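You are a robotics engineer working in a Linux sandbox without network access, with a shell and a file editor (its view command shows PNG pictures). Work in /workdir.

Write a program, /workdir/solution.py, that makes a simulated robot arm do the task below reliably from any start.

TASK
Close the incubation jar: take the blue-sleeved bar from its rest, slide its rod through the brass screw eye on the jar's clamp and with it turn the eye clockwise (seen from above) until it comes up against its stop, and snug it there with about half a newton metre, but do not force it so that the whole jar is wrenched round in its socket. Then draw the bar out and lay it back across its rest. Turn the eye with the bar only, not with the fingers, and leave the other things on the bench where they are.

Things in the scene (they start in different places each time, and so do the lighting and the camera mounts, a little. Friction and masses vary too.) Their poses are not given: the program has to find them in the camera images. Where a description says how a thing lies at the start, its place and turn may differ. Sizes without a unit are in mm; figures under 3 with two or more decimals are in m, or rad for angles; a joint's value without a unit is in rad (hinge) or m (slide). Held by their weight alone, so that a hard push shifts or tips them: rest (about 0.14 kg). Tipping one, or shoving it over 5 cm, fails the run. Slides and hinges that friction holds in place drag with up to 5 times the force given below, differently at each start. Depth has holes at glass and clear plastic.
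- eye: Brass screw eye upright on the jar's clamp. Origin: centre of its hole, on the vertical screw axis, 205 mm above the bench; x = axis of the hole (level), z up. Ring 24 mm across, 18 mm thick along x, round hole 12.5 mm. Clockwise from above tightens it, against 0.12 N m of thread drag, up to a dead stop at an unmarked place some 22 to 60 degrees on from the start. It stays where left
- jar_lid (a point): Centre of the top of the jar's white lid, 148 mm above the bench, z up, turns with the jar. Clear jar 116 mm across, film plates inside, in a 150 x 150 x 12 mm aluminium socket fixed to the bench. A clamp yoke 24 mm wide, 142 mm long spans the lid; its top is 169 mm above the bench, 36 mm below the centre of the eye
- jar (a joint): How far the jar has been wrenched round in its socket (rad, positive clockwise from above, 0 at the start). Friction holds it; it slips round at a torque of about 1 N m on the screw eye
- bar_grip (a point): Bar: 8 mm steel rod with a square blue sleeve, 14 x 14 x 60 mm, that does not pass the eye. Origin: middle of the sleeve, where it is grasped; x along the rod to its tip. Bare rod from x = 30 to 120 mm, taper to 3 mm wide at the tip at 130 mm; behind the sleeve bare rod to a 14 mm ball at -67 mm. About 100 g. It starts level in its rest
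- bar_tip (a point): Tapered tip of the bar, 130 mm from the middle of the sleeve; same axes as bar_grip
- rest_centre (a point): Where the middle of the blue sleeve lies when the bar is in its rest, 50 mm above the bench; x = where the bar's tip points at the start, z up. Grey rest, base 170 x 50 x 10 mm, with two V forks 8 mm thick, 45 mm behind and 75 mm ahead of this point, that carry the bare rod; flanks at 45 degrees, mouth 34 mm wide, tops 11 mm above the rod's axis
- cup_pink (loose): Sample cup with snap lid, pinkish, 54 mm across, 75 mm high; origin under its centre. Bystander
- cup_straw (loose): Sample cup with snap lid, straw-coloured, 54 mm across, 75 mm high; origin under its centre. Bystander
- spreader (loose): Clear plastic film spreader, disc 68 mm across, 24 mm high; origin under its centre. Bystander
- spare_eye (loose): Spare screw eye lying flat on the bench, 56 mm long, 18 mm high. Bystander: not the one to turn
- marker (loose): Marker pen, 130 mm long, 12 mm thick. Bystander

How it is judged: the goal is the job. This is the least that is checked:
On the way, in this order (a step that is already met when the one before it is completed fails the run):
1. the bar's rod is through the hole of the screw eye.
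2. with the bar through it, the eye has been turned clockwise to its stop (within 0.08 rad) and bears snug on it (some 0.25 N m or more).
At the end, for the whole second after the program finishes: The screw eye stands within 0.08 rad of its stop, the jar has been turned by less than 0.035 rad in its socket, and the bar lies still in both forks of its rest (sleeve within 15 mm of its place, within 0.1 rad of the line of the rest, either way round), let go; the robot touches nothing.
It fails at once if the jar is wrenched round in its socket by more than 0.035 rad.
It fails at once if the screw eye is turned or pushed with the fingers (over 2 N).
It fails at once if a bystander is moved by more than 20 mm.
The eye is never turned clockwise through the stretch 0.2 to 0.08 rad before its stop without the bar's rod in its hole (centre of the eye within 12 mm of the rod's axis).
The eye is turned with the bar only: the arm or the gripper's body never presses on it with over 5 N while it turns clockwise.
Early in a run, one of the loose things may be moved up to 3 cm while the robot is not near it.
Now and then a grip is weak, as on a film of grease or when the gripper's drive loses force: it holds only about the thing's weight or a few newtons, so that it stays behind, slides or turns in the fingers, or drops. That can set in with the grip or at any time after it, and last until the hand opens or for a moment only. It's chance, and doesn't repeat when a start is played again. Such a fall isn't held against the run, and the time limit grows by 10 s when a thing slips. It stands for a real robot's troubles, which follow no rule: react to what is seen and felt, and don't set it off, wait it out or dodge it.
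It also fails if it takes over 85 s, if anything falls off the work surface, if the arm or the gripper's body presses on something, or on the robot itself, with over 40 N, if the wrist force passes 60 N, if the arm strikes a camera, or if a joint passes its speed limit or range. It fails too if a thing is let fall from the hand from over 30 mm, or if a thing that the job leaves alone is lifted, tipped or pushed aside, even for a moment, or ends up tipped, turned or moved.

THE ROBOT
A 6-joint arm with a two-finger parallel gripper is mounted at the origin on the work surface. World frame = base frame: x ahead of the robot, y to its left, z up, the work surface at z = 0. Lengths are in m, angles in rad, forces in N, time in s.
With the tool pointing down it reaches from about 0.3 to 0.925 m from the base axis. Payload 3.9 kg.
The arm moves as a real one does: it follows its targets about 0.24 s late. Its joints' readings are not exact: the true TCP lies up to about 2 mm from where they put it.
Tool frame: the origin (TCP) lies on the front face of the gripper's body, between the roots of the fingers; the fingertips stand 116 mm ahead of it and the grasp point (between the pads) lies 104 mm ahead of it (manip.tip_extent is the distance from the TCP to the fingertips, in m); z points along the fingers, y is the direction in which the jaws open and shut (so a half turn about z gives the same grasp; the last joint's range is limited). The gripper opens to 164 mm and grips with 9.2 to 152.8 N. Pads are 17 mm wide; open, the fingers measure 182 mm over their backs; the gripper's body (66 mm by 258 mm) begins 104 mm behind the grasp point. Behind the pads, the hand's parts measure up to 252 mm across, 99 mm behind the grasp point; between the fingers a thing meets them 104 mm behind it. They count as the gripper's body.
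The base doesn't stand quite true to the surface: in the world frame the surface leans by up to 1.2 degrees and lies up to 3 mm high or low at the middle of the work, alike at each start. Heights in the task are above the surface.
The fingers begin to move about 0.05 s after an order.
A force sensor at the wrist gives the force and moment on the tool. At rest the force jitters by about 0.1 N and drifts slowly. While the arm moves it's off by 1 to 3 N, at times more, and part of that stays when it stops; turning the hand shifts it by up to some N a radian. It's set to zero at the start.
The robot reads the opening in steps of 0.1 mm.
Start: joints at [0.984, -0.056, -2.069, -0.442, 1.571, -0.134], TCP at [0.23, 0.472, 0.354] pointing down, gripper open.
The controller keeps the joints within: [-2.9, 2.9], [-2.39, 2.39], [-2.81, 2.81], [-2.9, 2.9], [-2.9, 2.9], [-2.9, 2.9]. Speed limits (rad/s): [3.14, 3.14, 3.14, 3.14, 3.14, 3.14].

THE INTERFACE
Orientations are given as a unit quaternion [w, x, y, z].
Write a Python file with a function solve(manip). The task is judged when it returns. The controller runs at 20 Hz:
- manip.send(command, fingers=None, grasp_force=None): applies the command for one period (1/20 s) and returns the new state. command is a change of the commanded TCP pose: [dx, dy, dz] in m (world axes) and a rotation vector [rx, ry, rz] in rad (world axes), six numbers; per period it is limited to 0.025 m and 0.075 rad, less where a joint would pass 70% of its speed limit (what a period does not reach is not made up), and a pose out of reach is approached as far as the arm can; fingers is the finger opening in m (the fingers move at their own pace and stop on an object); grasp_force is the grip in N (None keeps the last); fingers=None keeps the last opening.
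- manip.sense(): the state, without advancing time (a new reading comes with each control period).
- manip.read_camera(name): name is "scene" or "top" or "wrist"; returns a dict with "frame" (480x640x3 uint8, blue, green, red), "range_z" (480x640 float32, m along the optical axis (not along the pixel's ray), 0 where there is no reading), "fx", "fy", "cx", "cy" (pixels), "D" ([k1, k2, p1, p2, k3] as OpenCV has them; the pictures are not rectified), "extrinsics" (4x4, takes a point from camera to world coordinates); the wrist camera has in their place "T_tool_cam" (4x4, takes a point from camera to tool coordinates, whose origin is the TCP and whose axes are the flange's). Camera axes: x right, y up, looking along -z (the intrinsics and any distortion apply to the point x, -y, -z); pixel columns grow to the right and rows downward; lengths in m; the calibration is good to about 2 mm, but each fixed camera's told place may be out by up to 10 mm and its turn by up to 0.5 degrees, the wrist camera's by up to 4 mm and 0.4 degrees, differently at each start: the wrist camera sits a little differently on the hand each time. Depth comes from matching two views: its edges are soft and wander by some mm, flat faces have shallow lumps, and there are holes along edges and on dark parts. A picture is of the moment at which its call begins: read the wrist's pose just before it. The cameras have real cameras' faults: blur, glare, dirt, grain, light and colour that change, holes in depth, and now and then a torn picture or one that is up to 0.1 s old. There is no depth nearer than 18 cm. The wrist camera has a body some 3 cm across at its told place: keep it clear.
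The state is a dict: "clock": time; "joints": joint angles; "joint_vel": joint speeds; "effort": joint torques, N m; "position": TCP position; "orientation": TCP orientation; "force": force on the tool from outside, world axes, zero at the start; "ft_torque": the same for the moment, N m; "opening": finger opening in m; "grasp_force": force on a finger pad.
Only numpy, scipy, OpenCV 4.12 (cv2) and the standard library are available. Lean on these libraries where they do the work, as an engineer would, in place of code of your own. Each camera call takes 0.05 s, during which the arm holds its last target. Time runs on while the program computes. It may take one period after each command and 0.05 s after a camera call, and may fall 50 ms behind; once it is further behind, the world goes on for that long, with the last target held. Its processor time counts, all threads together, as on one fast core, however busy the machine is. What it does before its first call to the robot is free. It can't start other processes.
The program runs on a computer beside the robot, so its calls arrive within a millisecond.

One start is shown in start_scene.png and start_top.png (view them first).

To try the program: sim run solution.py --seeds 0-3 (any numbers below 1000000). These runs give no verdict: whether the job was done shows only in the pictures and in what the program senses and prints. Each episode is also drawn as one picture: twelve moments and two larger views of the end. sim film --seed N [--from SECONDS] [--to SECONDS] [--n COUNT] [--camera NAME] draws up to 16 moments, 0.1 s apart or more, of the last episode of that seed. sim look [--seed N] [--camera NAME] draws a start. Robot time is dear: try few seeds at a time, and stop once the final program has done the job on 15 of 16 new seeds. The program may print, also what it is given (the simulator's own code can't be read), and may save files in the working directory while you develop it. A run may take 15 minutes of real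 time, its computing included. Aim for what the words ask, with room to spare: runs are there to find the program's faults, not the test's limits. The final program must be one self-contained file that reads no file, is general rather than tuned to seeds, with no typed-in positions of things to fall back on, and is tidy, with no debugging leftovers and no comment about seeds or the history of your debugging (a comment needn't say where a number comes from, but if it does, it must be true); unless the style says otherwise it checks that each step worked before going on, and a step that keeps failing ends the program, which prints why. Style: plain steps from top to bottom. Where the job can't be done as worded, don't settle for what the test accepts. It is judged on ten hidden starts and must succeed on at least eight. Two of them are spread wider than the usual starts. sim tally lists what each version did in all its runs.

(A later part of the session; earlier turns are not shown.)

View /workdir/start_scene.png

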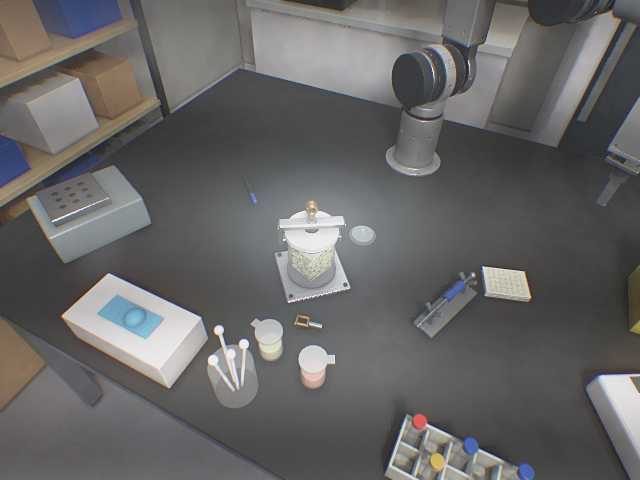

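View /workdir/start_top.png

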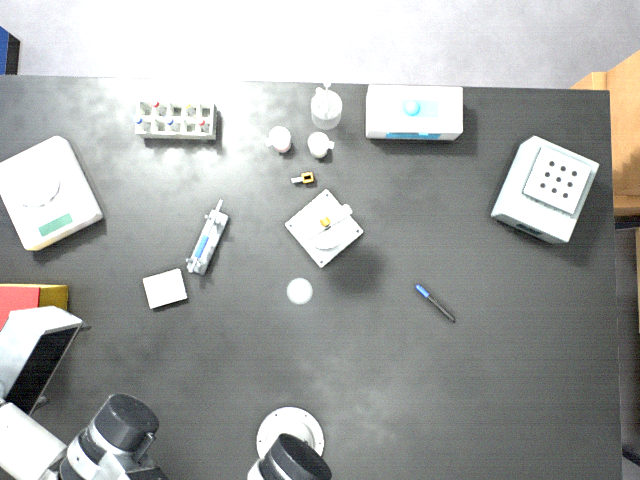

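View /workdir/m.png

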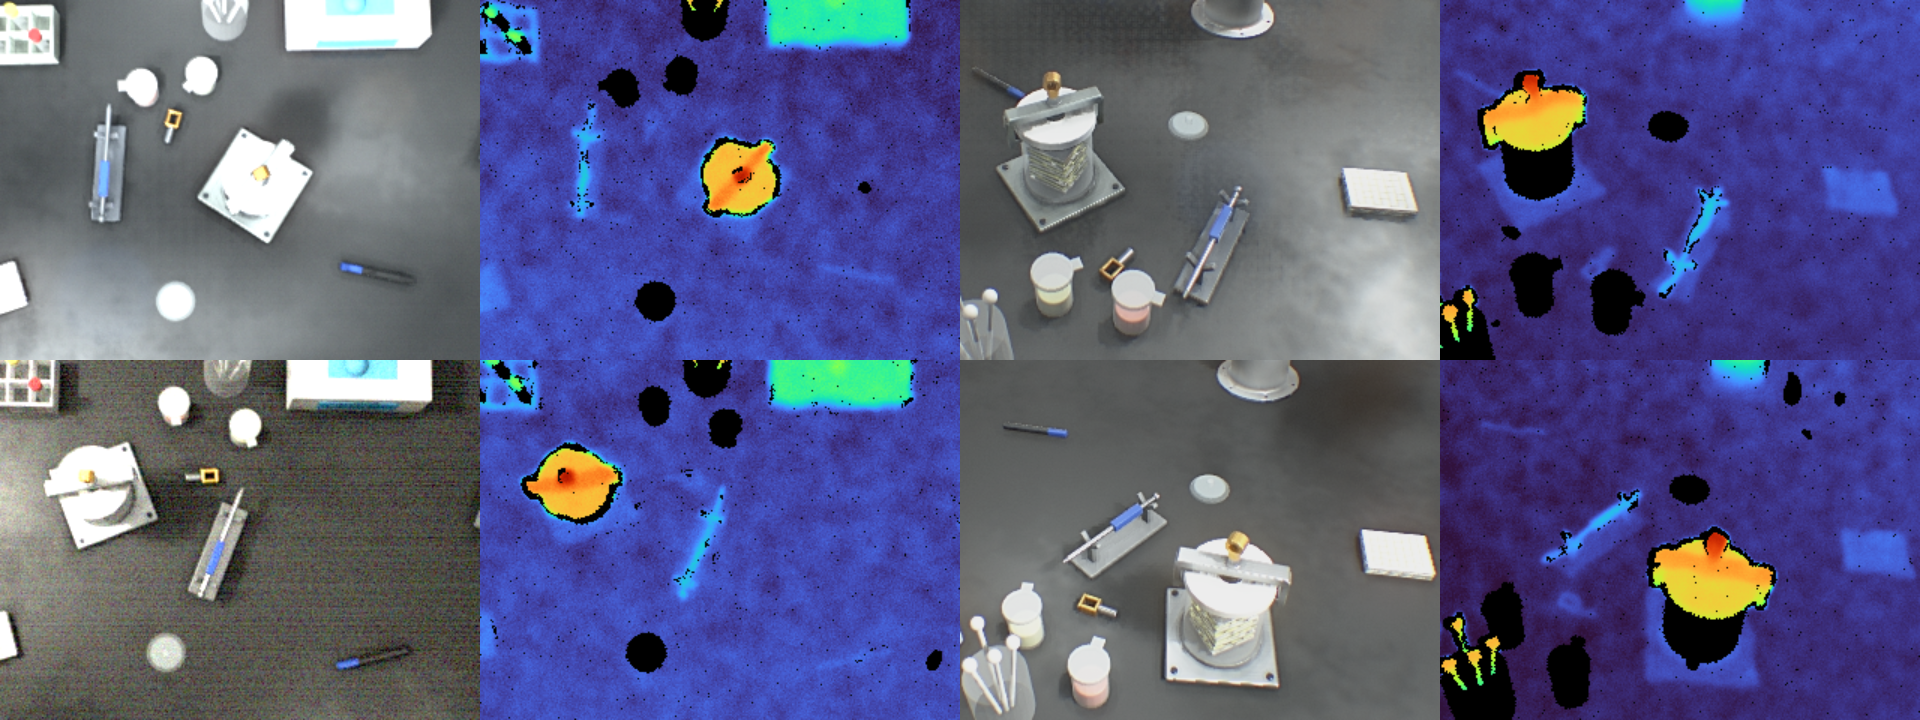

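```bash
cd /workdir; cat > p1.py <<'E'
import numpy as np,pickle,time,cv2
from scipy.spatial.transform import Rotation as Rot
def rot(s):
    w,x,y,z=s['orientation'];return Rot.from_quat([x,y,z,w])
def down(yaw): return Rot.from_euler('z',yaw)*Rot.from_euler('x',np.pi)
def cloud(r):
    z=r['range_z'];v,u=np.mgrid[:480,:640];T=r['extrinsics']
    return np.stack([(u-r['cx'])/r['fx']*z,-(v-r['cy'])/r['fy']*z,-z],-1)@T[:3,:3].T+T[:3,3]
def coarse(r):
    P=cloud(r);ok=(r['range_z']>0)&(P[...,0]>.25)&(P[...,0]<.9)&(abs(P[...,1])<.45)
    Q=P[ok&(abs(P[...,2])<.03)][::10];k=np.ones(len(Q),bool);A=np.c_[Q[:,:2],np.ones(len(Q))]
    for t in(.01,.006,.004):
        c=np.linalg.lstsq(A[k],Q[k,2],rcond=None)[0];k=abs(A@c-Q[:,2])<t
    h=P[...,2]-P[...,:2]@c[:2]-c[2]
    n,L,st,_=cv2.connectedComponentsWithStats((ok&(h>.13)&(h<.23)).astype('u1'))
    jar=np.median(P[L==1+np.argmax(st[1:,4])],0)
    n,L,st,_=cv2.connectedComponentsWithStats(cv2.morphologyEx((ok&(h>.024)&(h<.07)).astype('u1'),cv2.MORPH_CLOSE,np.ones((3,3))))
    f=cv2.GaussianBlur(r['frame'].astype('f4'),(0,0),1.2);bl=(f[...,0]-f[...,2]>35)
    best=None
    for i in range(1,n):
        m=(L==i)&ok
        if m.sum()<80: continue
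        q=P[m][:,:2];w,V=np.linalg.eigh(np.cov(q.T));s=np.sqrt(w)
        if s[0]<.012 and .03<s[1]<.07 and (m&bl).sum()>10:
            b=P[m&bl].mean(0);d=V[:,1]
            if d@(q.mean(0)-b[:2])<0:d=-d
            best=(b,np.arctan2(d[1],d[0]))
    return c,jar,best
def solve(m):
    np.set_printoptions(precision=4,suppress=True)
    s=m.sense();log=[];shots={}
    C={'p':s['position'].copy(),'R':rot(s)}
    def step(p,R,**k):
        s=m.send(np.r_[p-C['p'],(R*C['R'].inv()).as_rotvec()],**k);C['p']=p.copy();C['R']=R;s=dict(s);s['cp']=p.copy();s['cq']=R.as_quat();log.append(s);return s
    def hold(n,**k):
        for _ in range(n): step(C['p'],C['R'],**k)
    def move(p,R,v=.3,w=1.2,**k):
        p=np.array(p);p0=C['p'];R0=C['R'];rv=(R*R0.inv()).as_rotvec()
        n=int(max(np.linalg.norm(p-p0)/v,np.linalg.norm(rv)/w,.2)*1.5*20)+1
        for i in range(1,n+1):
            t=i/n;t=t*t*(3-2*t);step(p0+(p-p0)*t,Rot.from_rotvec(rv*t)*R0,**k)
    def shot(n,c='wrist'):
        s=m.sense();r=dict(m.read_camera(c));r['s']=s;shots[n]=r
        if c=='wrist':
            T=np.eye(4);T[:3,:3]=rot(s).as_matrix();T[:3,3]=s['position'];r['extrinsics']=T@r['T_tool_cam']
            print(n,s['clock'],s['position']-C['p'],(rot(s)*C['R'].inv()).as_rotvec(),s['force'],s['ft_torque'],s['opening'])
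        return r
    r=shot('top','top');shot('scene','scene');c,jar,(b,by)=coarse(r);print(c,jar,b,by,np.linalg.norm((jar-b)[:2]))
    a=np.arctan2(jar[1],jar[0])
    for k,(dy,off) in enumerate([(1.2,.02),(0,.02),(-1.2,.02)]):
        y=a+dy;move([jar[0]-off*np.cos(y),jar[1]-off*np.sin(y),.365],down(y));hold(10);shot('eye%d'%k)
    y=a;move([jar[0]-.11*np.cos(y),jar[1]-.11*np.sin(y),.35],down(y));hold(10);shot('eye3')
    d=np.array([np.cos(by),np.sin(by),0]);b[2]=.05+c[:2]@b[:2]+c[2]
    move(np.r_[b[:2],.36],down(by),fingers=.05)
    move(b+[0,0,.2]-.01*d,down(by));hold(10);shot('bar0');shot('bar1')
    pickle.dump((shots,log),open('d/p1_%d.pkl'%(time.time()*1000%1e8),'wb'))
E
sim run p1.py --seeds 2-5
```

```text
seed 2: ran (13.05 s)
  peaks (forces smoothed over 0.04 s; joint_speed as a share of its limit): {'wrist_N': 2.45, 'joint_speed': 0.37}
  printed:
    [-0.0072  0.0006  0.0033] [0.6419 0.1399 0.1493] [ 0.5383 -0.0534  0.039 ] -0.3826536111260219 0.21932114954775048
    eye0 3.3 [-0.0002  0.0006  0.0006] [ 0.0014 -0.0004  0.    ] [ 0.3615 -0.1282  0.1033] [-0.0248  0.0125 -0.0083] 0.164079
    eye1 5.4 [0.0003 0.0001 0.0006] [ 0.0004 -0.0011  0.0019] [-0.8978 -0.7448  0.1781] [-0.0222 -0.0007 -0.0124] 0.164079
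    eye2 7.5 [0.     0.0002 0.0006] [-0.0012 -0.0008  0.0021] [-2.1715 -0.1775  0.0101] [-0.0261  0.0044 -0.022 ] 0.164079
    eye3 9.6 [0.0004 0.0004 0.0006] [-0.0003 -0.0013 -0.0019] [-0.8286 -1.071   0.0785] [-0.0284  0.0217 -0.0221] 0.164079
    bar0 11.65 [0.0004 0.     0.0018] [-0.0006 -0.0018 -0.0003] [-1.4824 -0.867  -0.1037] [-0.0178 -0.0025 -0.0148] 0.049955
    bar1 11.7 [0.0004 0.     0.0015] [-0.0006 -0.0018 -0.0003] [-1.3566 -0.7802 -0.1743] [-0.0188 -0.0034 -0.0286] 0.049955
seed 3: ran (14.25 s)
  peaks (forces smoothed over 0.04 s; joint_speed as a share of its limit): {'wrist_N': 2.42, 'joint_speed': 0.37}
  printed:
    [-0.0124 -0.0057  0.0137] [ 0.5526 -0.097   0.1565] [0.4786 0.2133 0.0463] -0.2874229351055399 0.31905731076054084
    eye0 3.95 [0.     0.0006 0.0006] [ 0.0011 -0.0009  0.0002] [-0.0436  0.0111 -0.5913] [-0.0417  0.0375  0.0048] 0.164079
    eye1 6.05 [0.0003 0.     0.0007] [-0.0002 -0.0017  0.0019] [ 0.2228 -1.2311 -0.3695] [-0.0436  0.0338 -0.0107] 0.164079
    eye2 8.15 [0.     0.0002 0.0006] [-0.0014 -0.0002  0.0021] [-0.8417 -1.8826 -0.4663] [-0.045   0.0259 -0.0043] 0.164079
    eye3 10.25 [0.0005 0.0003 0.0007] [-0.0008 -0.0013 -0.0019] [ 0.1234 -1.4102 -0.5731] [-0.0526  0.0303 -0.0166] 0.164079
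    bar0 12.85 [0.0005 0.0003 0.0019] [-0.0002 -0.0017 -0.0001] [-0.1559 -1.4125 -0.4603] [-0.0255  0.0052  0.0024] 0.049955
    bar1 12.9 [0.0004 0.0003 0.0016] [-0.0002 -0.0018 -0.0001] [-0.106  -1.0351 -0.4827] [-0.0314  0.0193 -0.0136] 0.049955
seed 4: ran (13.0 s)
  peaks (forces smoothed over 0.04 s; joint_speed as a share of its limit): {'wrist_N': 2.36, 'joint_speed': 0.38}
  printed:
    [-0.0148  0.0004 -0.0052] [0.5246 0.1498 0.1378] [ 0.4676 -0.125   0.0288] -0.29943472913277686 0.28057521965683446
    eye0 2.9 [-0.0002  0.0006  0.0005] [ 0.0013 -0.0001 -0.0001] [ 0.819  -0.1324  0.2843] [-0.029  -0.0136  0.0239] 0.164079
    eye1 5.0 [0.0005 0.0002 0.0008] [ 0.0007 -0.0021  0.0019] [0.2351 2.0158 0.0368] [ 0.0383  0.0087 -0.0163] 0.164079
    eye2 7.05 [-0.0001  0.0001  0.0004] [-0.0013 -0.0002  0.0022] [2.0099 3.4027 0.1779] [ 0.0831 -0.0545 -0.038 ] 0.164079
    eye3 9.15 [0.0005 0.0004 0.0008] [-0.0001 -0.0018 -0.0019] [0.198  2.1202 0.2422] [ 0.0187  0.0202 -0.0103] 0.164079
    bar0 11.6 [0.0005 0.0002 0.0018] [-0.0006 -0.002  -0.0002] [ 0.5788  3.01   -0.2237] [ 0.0687  0.0248 -0.0336] 0.049955
    bar1 11.65 [0.0004 0.0002 0.0015] [-0.0006 -0.0019 -0.0002] [ 0.8516  2.974  -0.2362] [ 0.0811  0.0112 -0.051 ] 0.049955
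seed 5: ran (14.55 s)
  peaks (forces smoothed over 0.04 s; joint_speed as a share of its limit): {'wrist_N': 2.32, 'joint_speed': 0.38}
  printed:
    [-0.0127  0.0006  0.0043] [ 0.5055 -0.1679  0.1464] [0.5223 0.1473 0.0374] -0.3559079687704633 0.3156619740526961
    eye0 4.15 [0.0001 0.0006 0.0006] [ 0.001  -0.001   0.0002] [ 0.4436 -0.4842  0.1388] [-0.0304  0.0062  0.0112] 0.164079
    eye1 6.25 [ 0.0004 -0.      0.0008] [-0.0005 -0.0018  0.0019] [ 2.6042 -1.1715 -0.1784] [-0.1005 -0.1235 -0.0788] 0.164079
    eye2 8.35 [-0.0001  0.0003  0.0004] [-0.0012  0.0005  0.0021] [ 2.1103 -2.9407  0.0333] [-0.2015 -0.0833 -0.1393] 0.164079
    eye3 10.45 [0.0005 0.0002 0.0008] [-0.0011 -0.0014 -0.002 ] [ 2.4979 -0.8482 -0.0763] [-0.0756 -0.1368 -0.0929] 0.164079
    bar0 13.15 [0.0005 0.0003 0.0019] [-0.0003 -0.0019 -0.0001] [ 2.0463 -1.186  -0.3295] [-0.1153 -0.1294 -0.0778] 0.049955
    bar1 13.2 [0.0005 0.0002 0.0015] [-0.0004 -0.0018 -0.0001] [ 2.4965 -1.1053 -0.5252] [-0.1138 -0.129  -0.0798] 0.049955
seed 2 drawn, picture: /workdir/pics/film_6_2.png
seed 3 drawn, picture: /workdir/pics/film_6_3.png
seed 4 drawn, picture: /workdir/pics/film_6_4.png
seed 5 drawn, picture: /workdir/pics/film_6_5.png
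4 run
```

```bash
cd /workdir; cat > v1.py <<'E'
import pickle,glob,cv2,numpy as np
rows=[]
for f in sorted(glob.glob('d/p1*')):
    o,_=pickle.load(open(f,'rb'))
    rows.append(np.hstack([o[k]['frame'][:340] for k in('eye1','eye3','bar0')]))
cv2.imwrite('m.png',np.vstack(rows))
rows=[]
for f in sorted(glob.glob('d/p1*')):
    o,_=pickle.load(open(f,'rb'));row=[]
    for k in('eye0','eye1','eye3'):
        r=o[k];z=r['range_z'];v,u=np.mgrid[:480,:640]
        P=np.stack([(u-r['cx'])/r['fx']*z,-(v-r['cy'])/r['fy']*z,-z],-1)@r['extrinsics'][:3,:3].T+r['extrinsics'][:3,3]
        m=(z>0)&(P[...,2]>.19)&(P[...,2]<.235)&(v<330);cu,cv=int(np.median(u[m])),max(50,int(np.median(v[m])))
        im=cv2.applyColorMap(np.clip((P[...,2]-.16)/.07*255,0,255).astype('u1'),cv2.COLORMAP_TURBO);im[z==0]=0
        sl=np.s_[cv-50:cv+50,cu-50:cu+50]
        row+=[cv2.resize(x[sl],None,fx=3.2,fy=3.2,interpolation=cv2.INTER_CUBIC) for x in (r['frame'],im)]
    rows.append(np.hstack(row))
cv2.imwrite('m2.png',np.vstack(rows))
E
python3 v1.py
```

View /workdir/m.png

View /workdir/m2.png

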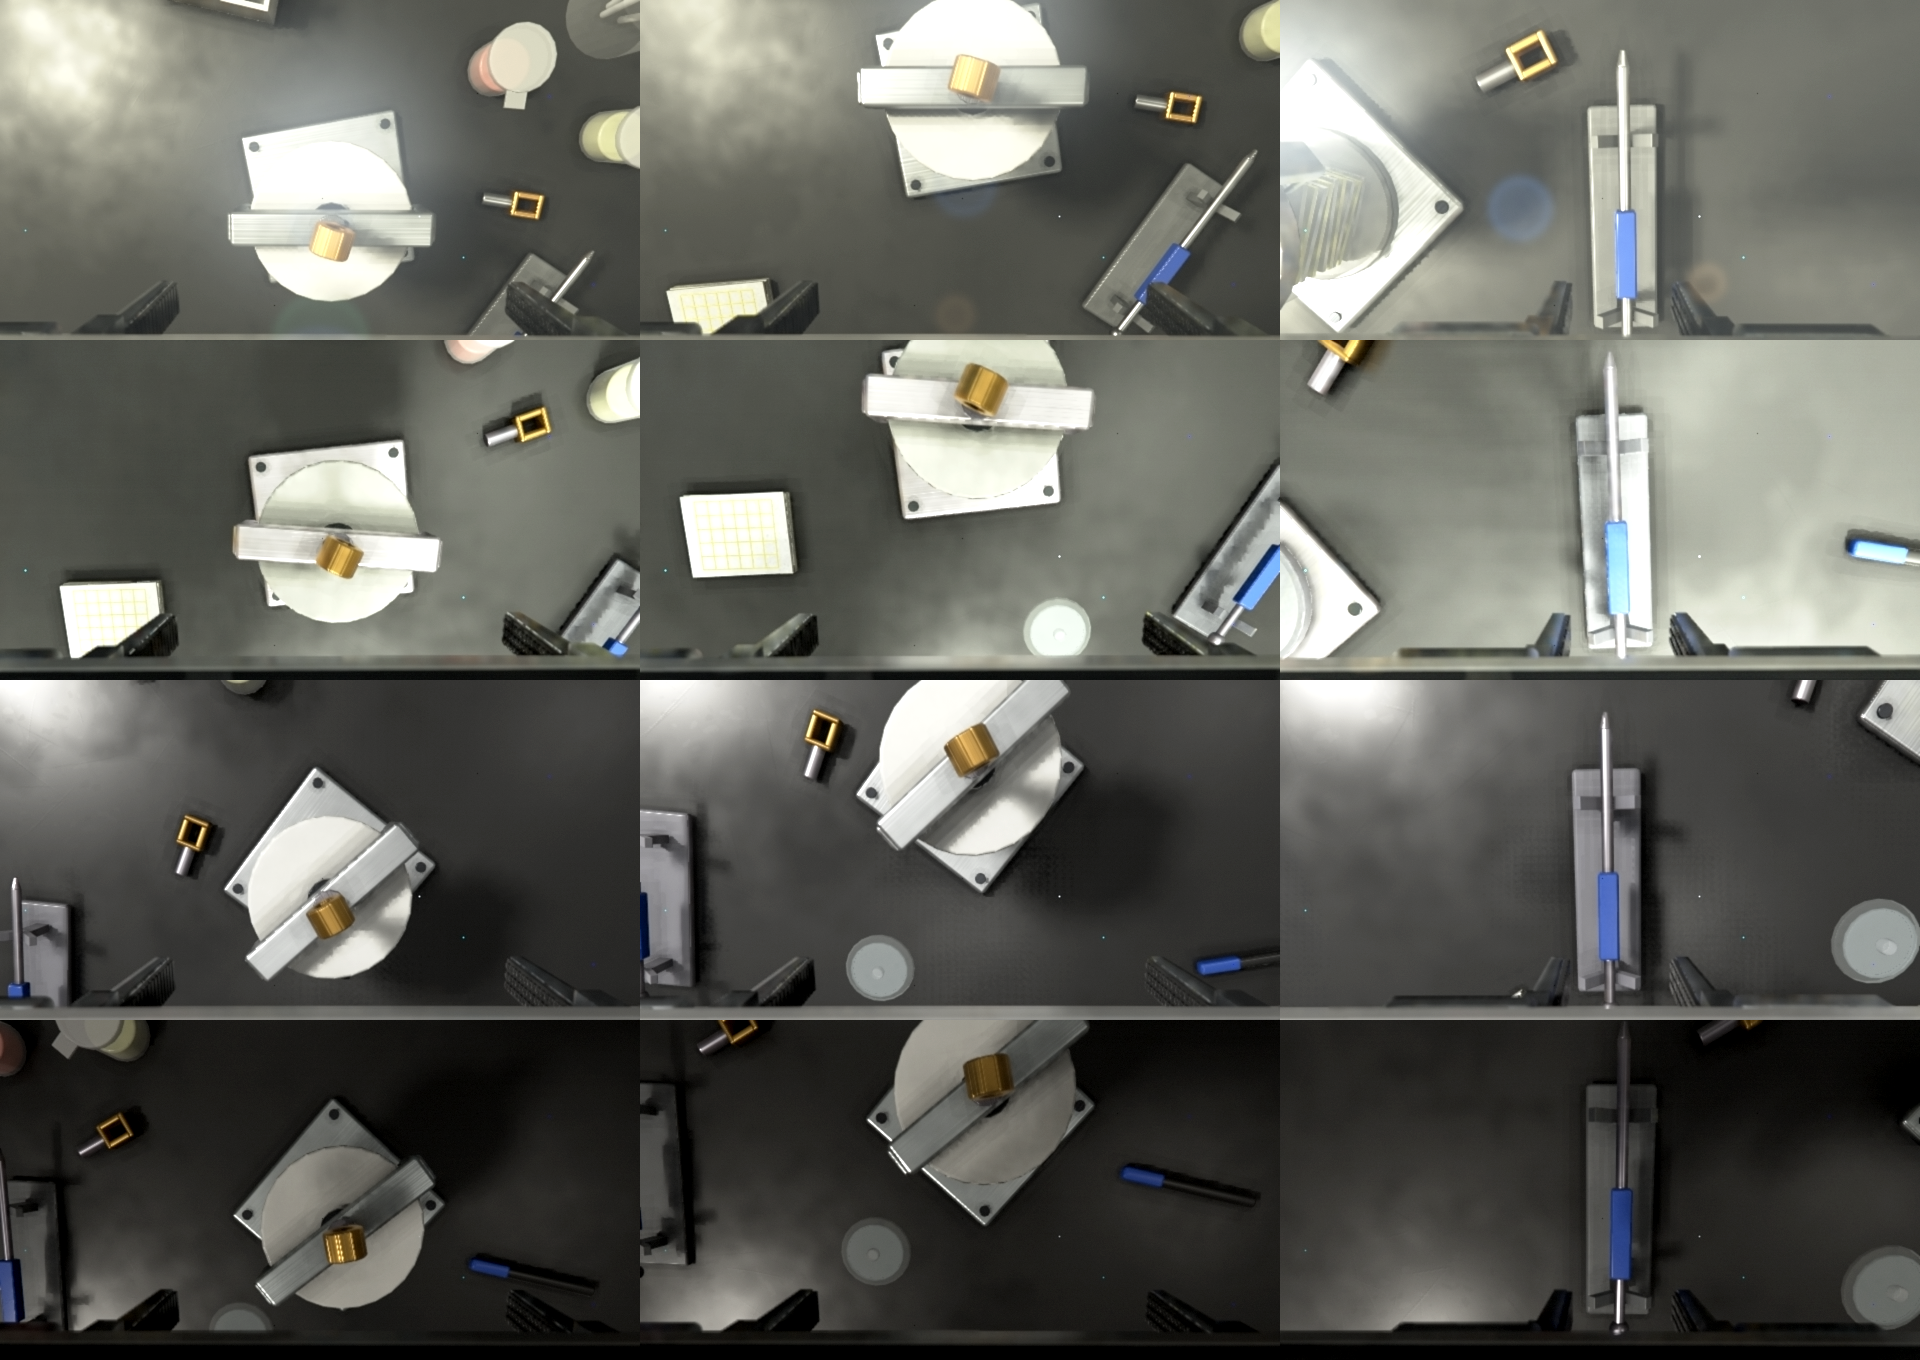

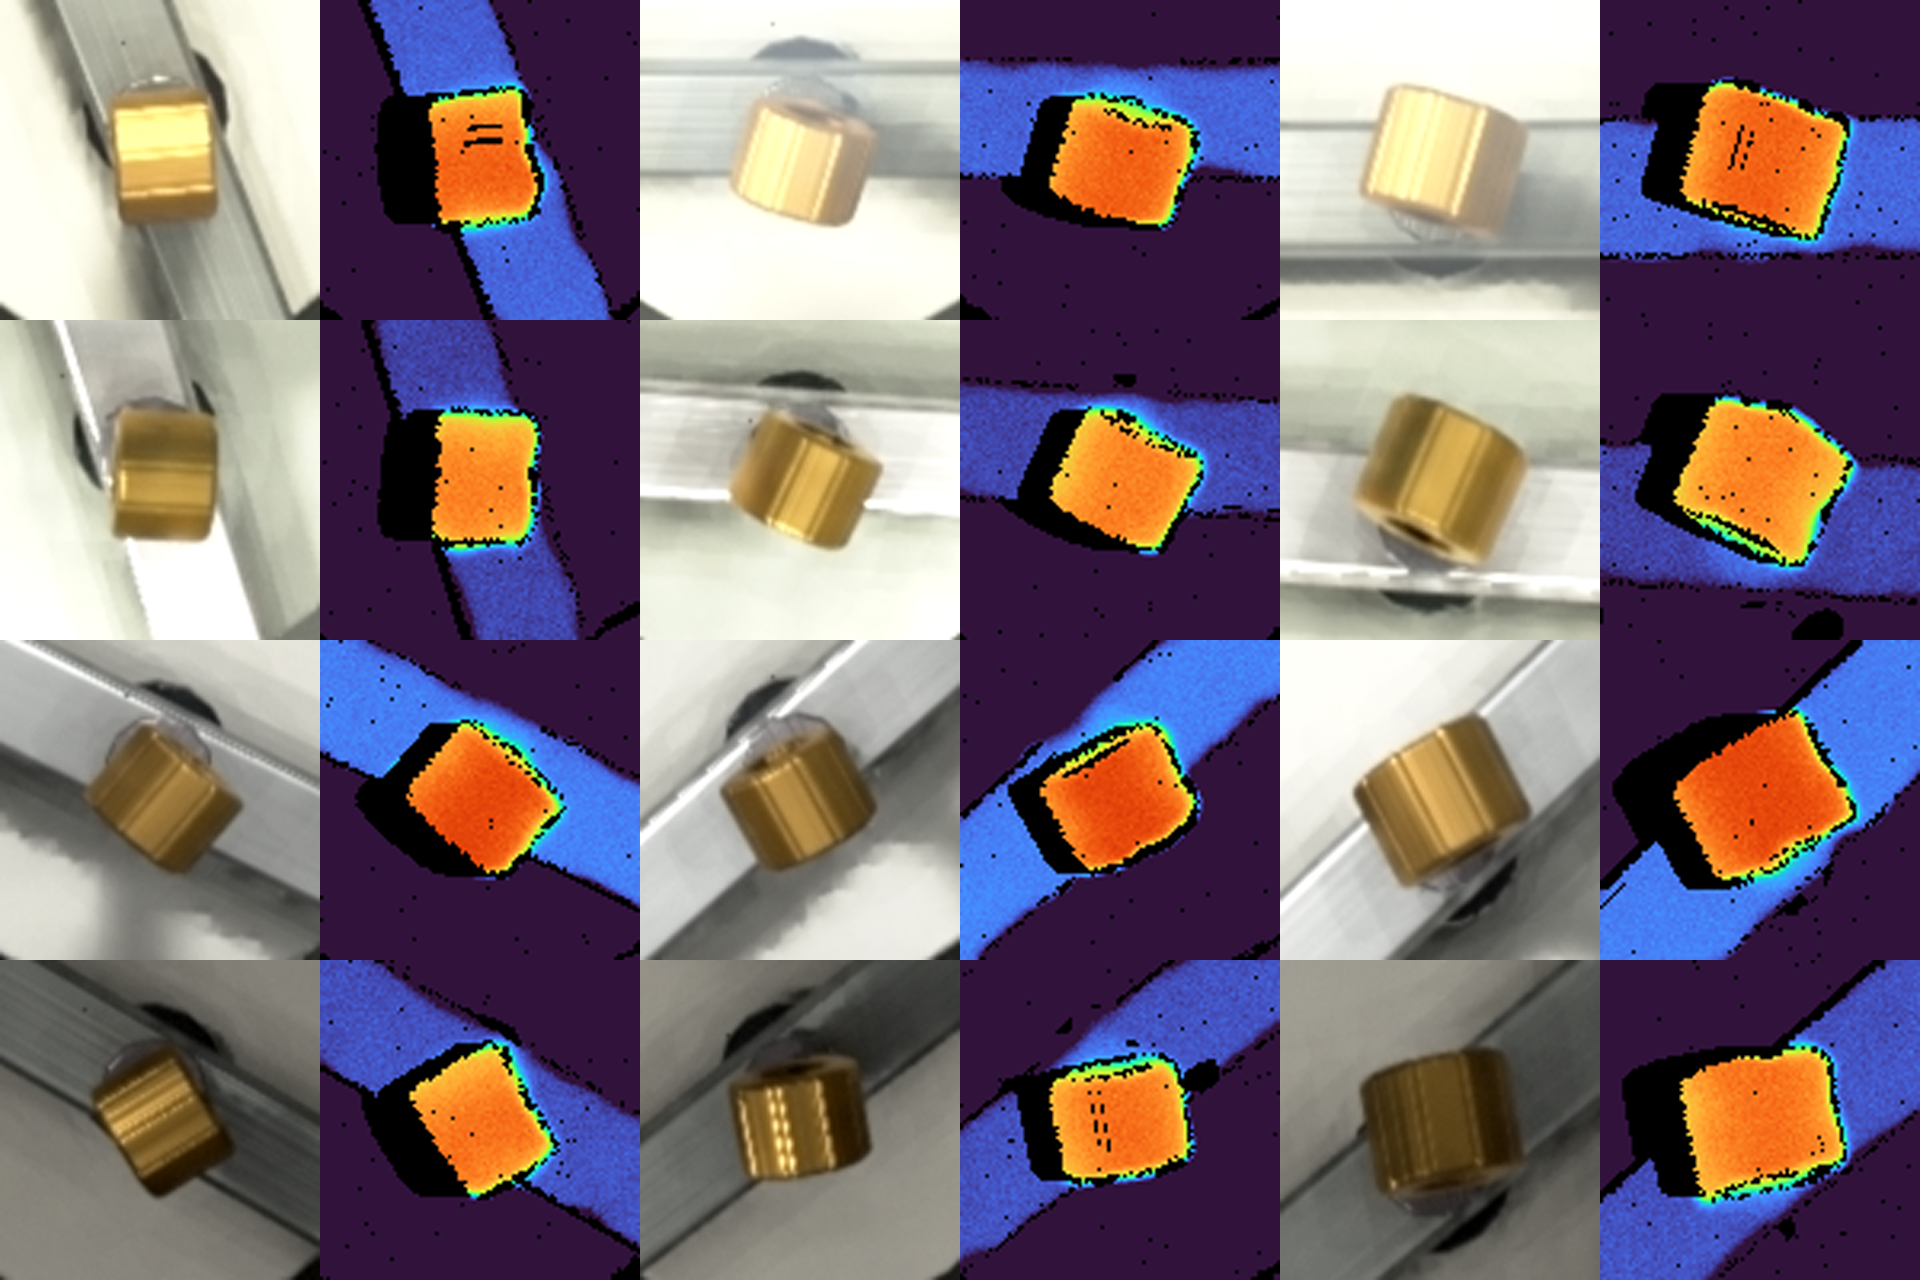

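```bash
cd /workdir; cat > plot.py <<'E'
import cv2,numpy as np
def plot(panels,fn='m.png',W=1500,H=220):
    out=[]
    for name,t,Y in panels:
        Y=np.array(Y,float).reshape(len(t),-1);t=np.array(t);im=np.full((H,W,3),255,'u1');lo,hi=Y.min(),Y.max()+1e-9
        fy=lambda y:H-15-(y-lo)/(hi-lo)*(H-30);fx=lambda x:60+(x-t.min())/(np.ptp(t))*(W-70)
        for y in np.linspace(lo,hi,5):
            cv2.line(im,(60,int(fy(y))),(W,int(fy(y))),(220,)*3);cv2.putText(im,'%.3g'%y,(0,int(fy(y))),0,.4,(0,0,0))
        for x in np.linspace(t.min(),t.max(),13):
            cv2.line(im,(int(fx(x)),0),(int(fx(x)),H),(220,)*3);cv2.putText(im,'%.3g'%x,(int(fx(x)),H-2),0,.4,(0,0,0))
        for k in range(Y.shape[1]):
            cv2.polylines(im,[np.c_[fx(t),fy(Y[:,k])].astype('i4')],False,[(0,0,255),(0,160,0),(255,0,0),(0,0,0),(200,0,200),(0,160,200)][k%6],1,cv2.LINE_AA)
        cv2.putText(im,name,(70,14),0,.5,(0,0,0));out.append(im)
    cv2.imwrite(fn,np.vstack(out))
E
cat > v2.py <<'E'
import pickle,glob,cv2,numpy as np
from plot import plot
from p1 import cloud
np.set_printoptions(precision=4,suppress=True)
pan=[];rows=[]
for f in sorted(glob.glob('d/p1*')):
    o,log=pickle.load(open(f,'rb'));t=[s['clock'] for s in log]
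    pan+=[('F',t,[s['force'] for s in log]),('M',t,[s['ft_torque'] for s in log])][:2 if len(pan)>2 else 1]
    for k in('eye0','eye1','eye2','eye3','bar0'):
        r=o[k];P=cloud(r);ok=r['range_z']>0;ok[300:]=0
        Q=P[ok&(abs(P[...,2])<.03)][::10];kk=np.ones(len(Q),bool);A=np.c_[Q[:,:2]-[.55,0],np.ones(len(Q))]
        for th in(.01,.005,.003,.002):
            c=np.linalg.lstsq(A[kk],Q[kk,2],rcond=None)[0];kk=abs(A@c-Q[:,2])<th
        h=P[...,2]-(P[...,:2]-[.55,0])@c[:2]-c[2]
        med=lambda a,b,X=h:np.median(X[ok&(h>a)&(h<b)]) if (ok&(h>a)&(h<b)).any() else 0
        print(k,c,np.array([med(.14,.156),med(.162,.176),med(.2,.225),med(.162,.176,P[...,2]),med(.006,.015),med(.052,.062)]))
    im=cv2.applyColorMap(np.clip(h/.07*255,0,255).astype('u1'),cv2.COLORMAP_TURBO);im[r['range_z']==0]=0
    rows+=[cv2.resize(x[:340,280:390],None,fx=2.2,fy=2.2) for x in (r['frame'],im)]
pan.append(('pos',t,[np.r_[s['position']-log[0]['cp'],s['cp']-log[0]['cp']] for s in log]))
plot(pan,H=170);cv2.imwrite('m2.png',np.hstack(rows))
E
python3 v2.py
```

View /workdir/m.png

View /workdir/m2.png

```text
eye0 [-0.0065 -0.0111  0.0018] [0.1473 0.1681 0.2141 0.1676 0.0117 0.056 ]
eye1 [-0.008  -0.0113  0.0021] [0.1473 0.1681 0.2143 0.1678 0.0113 0.0531]
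eye2 [-0.0088 -0.0098  0.0023] [0.1472 0.1681 0.2139 0.1682 0.0102 0.0553]
eye3 [-0.0078 -0.0118  0.0021] [0.1473 0.1682 0.2141 0.1679 0.0102 0.0545]
bar0 [-0.0118 -0.0117 -0.0003] [0.1443 0.1629 0.     0.1633 0.0112 0.0556]
eye0 [-0.0104 -0.0124 -0.0027] [0.1481 0.169  0.2153 0.1645 0.0118 0.0585]
eye1 [-0.0105 -0.008  -0.0031] [0.1482 0.169  0.2153 0.1649 0.0109 0.0534]
eye2 [-0.0061 -0.0057 -0.0032] [0.1481 0.169  0.2153 0.1651 0.0108 0.0544]
eye3 [-0.0112 -0.0082 -0.0034] [0.1481 0.169  0.215  0.1645 0.0103 0.0559]
bar0 [-0.0145 -0.0075 -0.0052] [0.1481 0.1644 0.     0.1612 0.0108 0.0553]
eye0 [-0.017  -0.0109  0.0014] [0.1476 0.1683 0.2142 0.1707 0.0117 0.0569]
eye1 [-0.0135 -0.0058  0.0021] [0.1475 0.1683 0.2137 0.1709 0.0107 0.0534]
eye2 [-0.0071 -0.0071  0.0022] [0.1475 0.1683 0.2144 0.1712 0.0115 0.057 ]
eye3 [-0.0135 -0.0058  0.0018] [0.1475 0.1684 0.2146 0.1707 0.0101 0.0546]
bar0 [-0.0071 -0.0038  0.0032] [0.1509 0.1691 0.     0.172  0.0103 0.0553]
eye0 [-0.0149 -0.0106 -0.006 ] [0.1486 0.1695 0.2158 0.1659 0.0117 0.0542]
eye1 [-0.0135 -0.0094 -0.0056] [0.1485 0.1695 0.2157 0.166  0.0106 0.0559]
eye2 [-0.0114 -0.0102 -0.0055] [0.1485 0.1696 0.2158 0.1663 0.0115 0.0572]
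eye3 [-0.0137 -0.0093 -0.0057] [0.1486 0.1696 0.2159 0.1661 0.0104 0.0572]
bar0 [-0.0073 -0.0083 -0.0024] [0.15   0.1692 0.     0.1659 0.01   0.0555]
```

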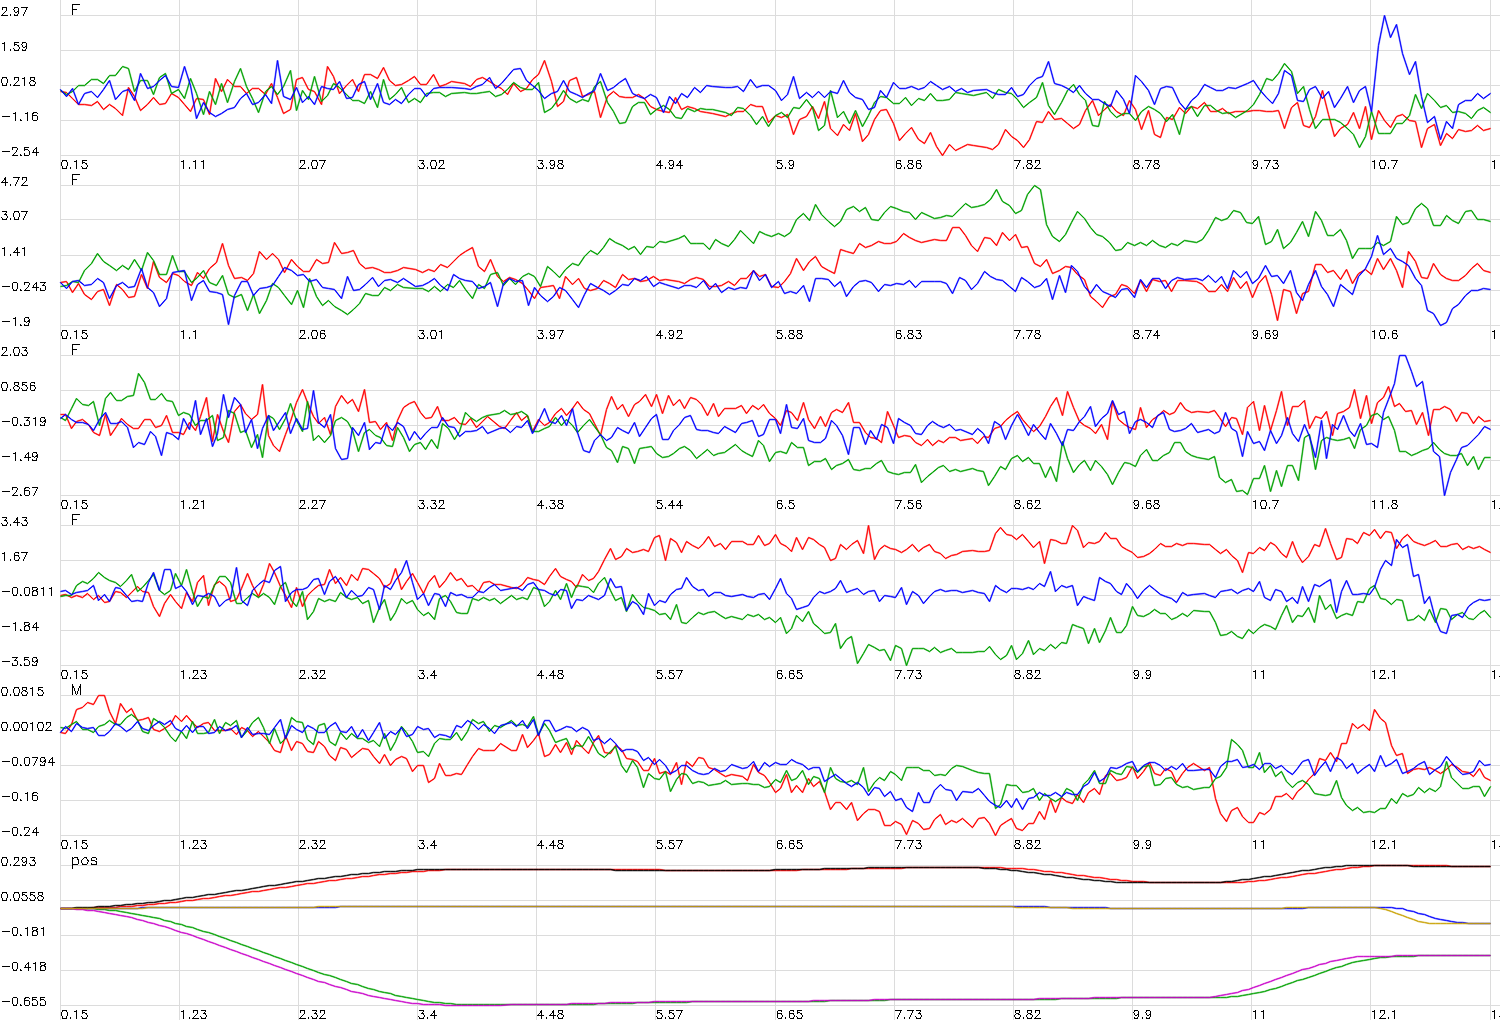

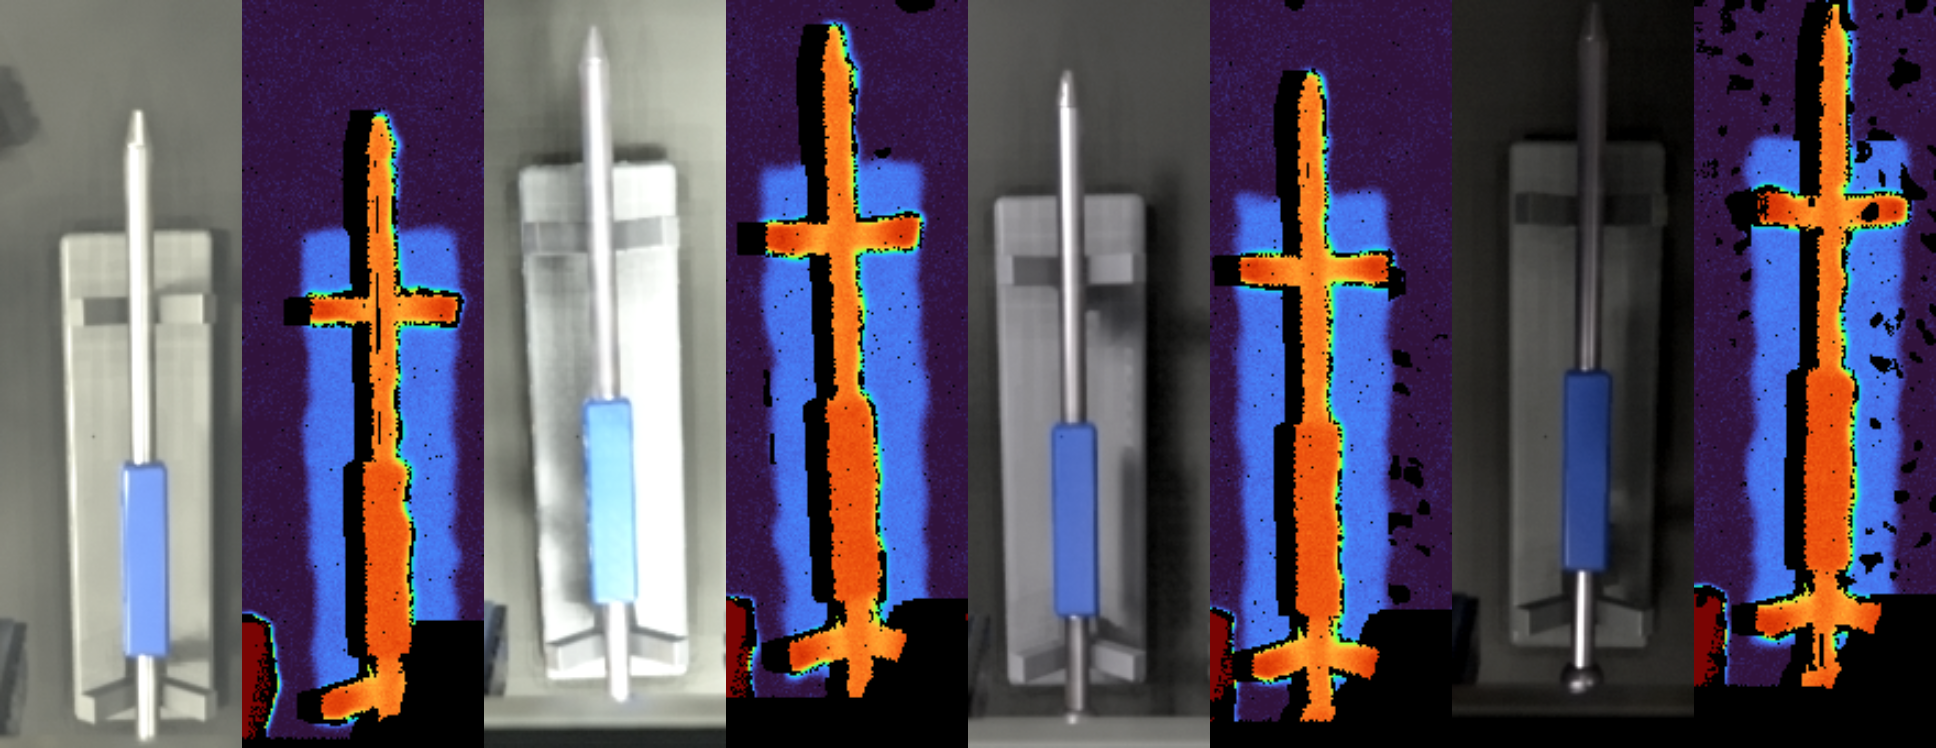

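```bash
cd /workdir; cat > part1.py <<'E'
"""Close the incubation jar: thread the bar through the screw eye, turn the eye to its
stop, snug it, and lay the bar back in its rest.  Units: m, rad, N, s."""
import cv2
import numpy as np
from scipy.optimize import least_squares
from scipy.spatial.transform import Rotation

DT = 0.05

# The things
EYE_HEIGHT, EYE_RADIUS, EYE_THICKNESS = 0.205, 0.012, 0.018
YOKE_HEIGHT, JAR_RADIUS = 0.169, 0.073
SLEEVE_LENGTH, SLEEVE_WIDTH, ROD_RADIUS, BAR_TIP = 0.060, 0.014, 0.004, 0.130
REST_HEIGHT = 0.050

# The hand
PAD_DEPTH = 0.104
HAND_HALF_WIDTH, HAND_HALF_THICKNESS = 0.129, 0.033


class StepFailed(Exception):
    """A step did not work; the message says why."""


class Slipped(StepFailed):
    """The bar has moved in the fingers or left them."""


# ---------------------------------------------------------------- poses (4x4)

def pose(position=(0, 0, 0), yaw=0.0, pitch=0.0, roll=0.0):
    T = np.eye(4)
    T[:3, :3] = Rotation.from_euler("ZYX", [yaw, pitch, roll]).as_matrix()
    T[:3, 3] = position
    return T


def apply(T, points):
    return np.asarray(points) @ T[:3, :3].T + T[:3, 3]


def yaw_of(T):
    return np.arctan2(T[1, 0], T[0, 0])


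def wrap(angle, period=2 * np.pi):
    return (angle + period / 2) % period - period / 2


def difference(a, b):
    """Shift and rotation vector, in world axes, that take pose a to pose b."""
    turn = Rotation.from_matrix(b[:3, :3] @ a[:3, :3].T).as_rotvec()
    return b[:3, 3] - a[:3, 3], turn


def raised(T, height):
    return pose((0, 0, height)) @ T


inv = np.linalg.inv
norm = np.linalg.norm


# ---------------------------------------------------------------- seeing

class View:
    """One picture, with its depth as points in the frame that camera_pose is given in."""

    def __init__(self, shot, camera_pose):
        self.camera_pose = camera_pose
        self.focal = np.array([shot["fx"], shot["fy"]])
        self.centre = np.array([shot["cx"], shot["cy"]])
        depth = shot["range_z"]
        rows, cols = np.indices(depth.shape, dtype=np.float32)
        local = np.dstack([(cols - shot["cx"]) / shot["fx"] * depth,
                           (shot["cy"] - rows) / shot["fy"] * depth, -depth])
        self.points = cv2.transform(local.astype(np.float32), camera_pose[:3])
        self.valid = depth > 0
        self.height = np.where(self.valid, self.points[..., 2], np.nan)
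        blue, _, red = cv2.split(cv2.GaussianBlur(shot["frame"].astype(np.float32), (0, 0), 0.8))
        tint = (blue - red) / (blue + red + 20)
        self.blueness = tint - np.median(tint[:320:8, ::8])     # brass is negative

    def project(self, points):
        x, y, z = apply(inv(self.camera_pose), points).T
        return np.c_[x / -z, y / z] * self.focal + self.centre


def blobs(mask, least):
    """The connected parts of a mask that have at least so many pixels, largest first."""
    count, labels, stats, _ = cv2.connectedComponentsWithStats(mask.astype(np.uint8))
    order = sorted(range(1, count), key=lambda i: -stats[i, cv2.CC_STAT_AREA])
    return [labels == i for i in order if stats[i, cv2.CC_STAT_AREA] >= least]


def grow(mask, pixels):
    """Dilate a mask, or erode it if pixels is negative."""
    kernel = cv2.getStructuringElement(cv2.MORPH_ELLIPSE, (2 * abs(pixels) + 1,) * 2)
    return (cv2.dilate if pixels > 0 else cv2.erode)(mask.astype(np.uint8), kernel) > 0


def principal_axes(points):
    """Mean, main direction and extents (longest first) of a set of points."""
    mean = points.mean(axis=0)
    axes = np.linalg.eigh(np.cov(points.T))[1].T[::-1]
    low, high = np.percentile((points - mean) @ axes.T, [1, 99], axis=0)
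    return mean, axes[0], high - low


def fit_bench(view):
    """Pose of the bench's surface in the frame of the view."""
    points = view.points[::4, ::4][view.valid[::4, ::4]]
    points = points[(np.abs(points[:, 2]) < 0.03) & (norm(points[:, :2], axis=1) < 0.9)]
    if len(points) < 500:
        raise StepFailed("the bench is not in view")
    design = np.c_[points[:, :2], np.ones(len(points))]
    near = np.abs(points[:, 2] - np.median(points[:, 2])) < 0.012
    for limit in (0.008, 0.005, 0.003, 0.003):
        plane = np.linalg.lstsq(design[near], points[near, 2], rcond=None)[0]
        near = np.abs(design @ plane - points[:, 2]) < limit
    return pose((0, 0, plane[2]), pitch=-plane[0], roll=plane[1])


def outline_of(colour, region):
    """Contour of the most strongly coloured patch within a region."""
    levels = np.clip(colour * 255, 0, 255).astype(np.uint8)
    threshold, _ = cv2.threshold(levels[region], 0, 255, cv2.THRESH_OTSU)
    patches = blobs((levels > min(threshold, 60)) & region, 100)
    if not patches:
        raise StepFailed("no coloured patch where one should be")
    contours, _ = cv2.findContours(patches[0].astype(np.uint8), cv2.RETR_EXTERNAL,
                                   cv2.CHAIN_APPROX_NONE)
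    return contours[0][:, 0].astype(float)


def fit_outline(view, contour, corners, guess):
    """Shift and turn a convex solid on the level until its silhouette matches the contour.
    Returns its pose and the mean misfit in pixels."""
    angles = np.linspace(0, 2 * np.pi, 240, endpoint=False)
    normals = np.array([np.cos(angles), np.sin(angles)])
    contour_reach = contour[::2] @ normals

    def placed(p):
        T = pose(yaw=p[2]) @ guess
        T[:3, 3] = guess[:3, 3] + [p[0], p[1], 0]
        return T

    def misfit(p):
        reach = (view.project(apply(placed(p), corners)) @ normals).max(axis=0)
        return (contour_reach - reach).max(axis=1) - p[3]      # p[3]: swelling through blur

    fit = least_squares(misfit, np.zeros(4), x_scale=[0.001, 0.001, 0.05, 1],
                        loss="soft_l1", f_scale=0.7, max_nfev=15, ftol=1e-3)
    return placed(fit.x), np.abs(fit.fun).mean() + max(abs(fit.x[3]) - 1.5, 0)


def spot_jar(view):
    """Rough place of the jar in a fixed camera's view: a disc at the height of the lid."""
    for blob in blobs((view.height > 0.13) & (view.height < 0.23), 400):
        centre, _, size = principal_axes(view.points[blob][:, :2])
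        if 0.3 < norm(centre) < 0.93 and 0.10 < size[0] < 0.18 and 0.085 < size[1] < 0.14:
            return centre
    return None


def spot_sleeves(view):
    """Rough poses (tip either way) of the blue patches in a fixed camera's view, those most
    like the sleeve first."""
    found = []
    for blob in blobs((view.blueness > 0.13) & (view.height < 0.24), 25)[:40]:
        centre, axis, size = principal_axes(view.points[blob][:, :2])
        if 0.3 < norm(centre) < 0.93 and 0.025 < size[0] < 0.085 and size[1] < 0.035:
            height = np.percentile(view.height[blob], 75)
            unlikeness = abs(size[0] - SLEEVE_LENGTH) + abs(size[1] - SLEEVE_WIDTH)
            found.append((unlikeness, pose((*centre, height), np.arctan2(axis[1], axis[0]))))
    return [T for _, T in sorted(found, key=lambda item: item[0])]


def see_eye(view, near):
    """Pose of the screw eye (x along its hole, either way) in a wrist view."""
    distance = norm(view.points[..., :2] - np.float32(near[:2]), axis=2)
    tops = blobs((distance < 0.05) & (np.abs(view.height - EYE_HEIGHT - 0.005) < 0.018), 300)
    yoke = (distance < 0.05) & (np.abs(view.height - YOKE_HEIGHT) < 0.011)
    if not tops or yoke.sum() < 500:
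        raise StepFailed("the screw eye is not in view")
    centre = np.median(view.points[tops[0]], axis=0)
    centre[2] = np.median(view.height[yoke]) + EYE_HEIGHT - YOKE_HEIGHT
    contour = outline_of(-view.blueness, grow(tops[0], 14))
    ring = [(x * EYE_THICKNESS / 2, EYE_RADIUS * np.cos(a), EYE_RADIUS * np.sin(a))
            for x in (-1, 1) for a in np.linspace(0, 2 * np.pi, 24, endpoint=False)]
    eye, misfit = min((fit_outline(view, contour, np.array(ring), pose(centre, yaw))
                       for yaw in np.arange(3) * np.pi / 3), key=lambda fit: fit[1])
    DEBUG('eye', eye[:3, 3], yaw_of(eye), misfit)
    if misfit > 1.0:
        raise StepFailed("the screw eye's outline is unclear")
    return eye


def see_bar(view, near):
    """Pose of the bar (x to its tip), lying free, in a wrist view."""
    above_bench = grow(view.height > 0.007, 4)
    for blob in blobs((view.blueness > 0.17) & above_bench, 250):
        inner = grow(blob, -3) & view.valid
        if inner.sum() < 100:
            continue
        top, axis, size = principal_axes(view.points[inner])
        if norm(top[:2] - near[:2]) > 0.09 or not 0.042 < size[0] < 0.07 or size[1] > 0.025:
            continue
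        bar = pose(top, np.arctan2(axis[1], axis[0]), -np.arcsin(axis[2]))
        bar = bar @ pose((0, 0, -SLEEVE_WIDTH / 2))
        box = np.array([(x * SLEEVE_LENGTH, y * SLEEVE_WIDTH, z * SLEEVE_WIDTH)
                        for x in (-0.5, 0.5) for y in (-0.5, 0.5) for z in (-0.5, 0.5)])
        bar, misfit = fit_outline(view, outline_of(view.blueness, grow(blob, 6)), box, bar)
        x, y, z = apply(inv(bar), view.points[view.valid]).T
        rod = x[(np.abs(y) < 0.006) & (np.abs(z - ROD_RADIUS) < 0.005) & (np.abs(x) < BAR_TIP)]
        ahead, behind = (rod > 0.085).sum(), (rod < -0.085).sum()
        DEBUG('bar', bar[:3, 3], yaw_of(bar), bar[2, 0], misfit, size, ahead, behind)
        if misfit < 1.2:
            return bar if ahead > behind else bar @ pose(yaw=np.pi), max(ahead, behind) > 60
    raise StepFailed("the bar is not in view")


def see_grip(view):
    """Pose of the bar in the tool frame, from a wrist view in that frame.  The jaws leave it
    free only to slide and pitch between them."""
    x, y, z = cv2.split(view.points)
    between = view.valid & (x > -0.04) & (x < 0.15) & (z > 0.04) & (z < 0.19)
    sleeve = between & (np.abs(y) < 0.006) & (view.blueness > 0.17) & (z < PAD_DEPTH + 0.03)
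    strip = between & (np.abs(y) < 0.002) & ~grow(sleeve, 6) & (x > 0.012)
    if sleeve.sum() < 30 or strip.sum() < 100:
        raise Slipped("the bar is not between the fingers")
    along, depth = x[strip], z[strip]
    slopes = np.tan(np.arange(-0.9, 0.9, 0.01))
    edges = PAD_DEPTH + np.arange(-0.025, 0.02, 0.001)
    votes = np.array([np.histogram(depth - slope * along, edges)[0] for slope in slopes])
    i, j = np.unravel_index(votes.argmax(), votes.shape)
    line = slopes[i], edges[j] + 0.0005
    for _ in range(2):
        on_rod = np.abs(depth - np.polyval(line, along)) < 0.0012
        if on_rod.sum() < 80 or np.ptp(along[on_rod]) < 0.025:
            raise Slipped("the bar's rod is not ahead of the fingers")
        line = np.polyfit(along[on_rod], depth[on_rod], 1)
    grip = pose((0, 0, line[1]), pitch=-np.arctan(line[0]), roll=np.pi) @ pose((0, 0, -ROD_RADIUS))
    front = np.percentile(apply(inv(grip), view.points[sleeve])[:, 0], 98)
    DEBUG('grip', line, front, on_rod.sum(), sleeve.sum())
    return grip @ pose((front - SLEEVE_LENGTH / 2, 0, 0))

E
cat > t1.py <<'E'
import pickle,glob,time
exec(open('part1.py').read())
np.set_printoptions(precision=4,suppress=True)
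def DEBUG(*a):print('   ',*a)
for f in sorted(glob.glob('d/p1*')):
    o,_=pickle.load(open(f,'rb'))
    for c in('top','scene'):
        t=time.time();B=fit_bench(View(o[c],o[c]['extrinsics']));v=View(o[c],inv(B)@o[c]['extrinsics']);jar=spot_jar(v);S=spot_sleeves(v)
        print(c,jar,[np.r_[s[:3,3],yaw_of(s)] for s in S],time.time()-t)
    bar=[s for s in S if .025<s[2,3]<.07][0]
    B=fit_bench(View(o['eye1'],o['eye1']['extrinsics']))
    for k in('eye0','eye1','eye2','eye3'):
        t=time.time();v=View(o[k],inv(B)@o[k]['extrinsics']);see_eye(v,jar);dt=time.time()-t
    for k in('bar0','bar1'):
        t=time.time();v=View(o[k],inv(B)@o[k]['extrinsics']);see_bar(v,bar[:3,3])
    print(dt,time.time()-t)
E
python3 t1.py
```

```text
top [0.6433 0.1415] [array([ 0.5389, -0.053 ,  0.0458,  2.8061]), array([ 0.3567, -0.2883,  0.0088,  1.7371]), array([ 0.8213,  0.4162,  0.0976, -2.484 ]), array([ 0.822 ,  0.3328,  0.097 , -2.7334])] 0.07704687118530273
scene [0.6465 0.1541] [array([0.7999, 0.3385, 0.1014, 3.0066]), array([ 0.3773,  0.298 ,  0.0094, -2.8456]), array([0.8193, 0.2344, 0.006 , 3.1355]), array([0.8037, 0.4177, 0.1015, 2.7342]), array([ 0.6815,  0.5925,  0.0061, -2.6397]), array([ 0.3416, -0.2842,  0.0089,  1.8706]), array([-0.641 ,  0.474 ,  0.1672,  3.0362])] 0.05913233757019043
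Traceback (most recent call last):
  File "/workdir/t1.py", line 10, in <module>
    bar=[s for s in S if .025<s[2,3]<.07][0]
        ~~~~~~~~~~~~~~~~~~~~~~~~~~~~~~~~~^^^
IndexError: list index out of range
```

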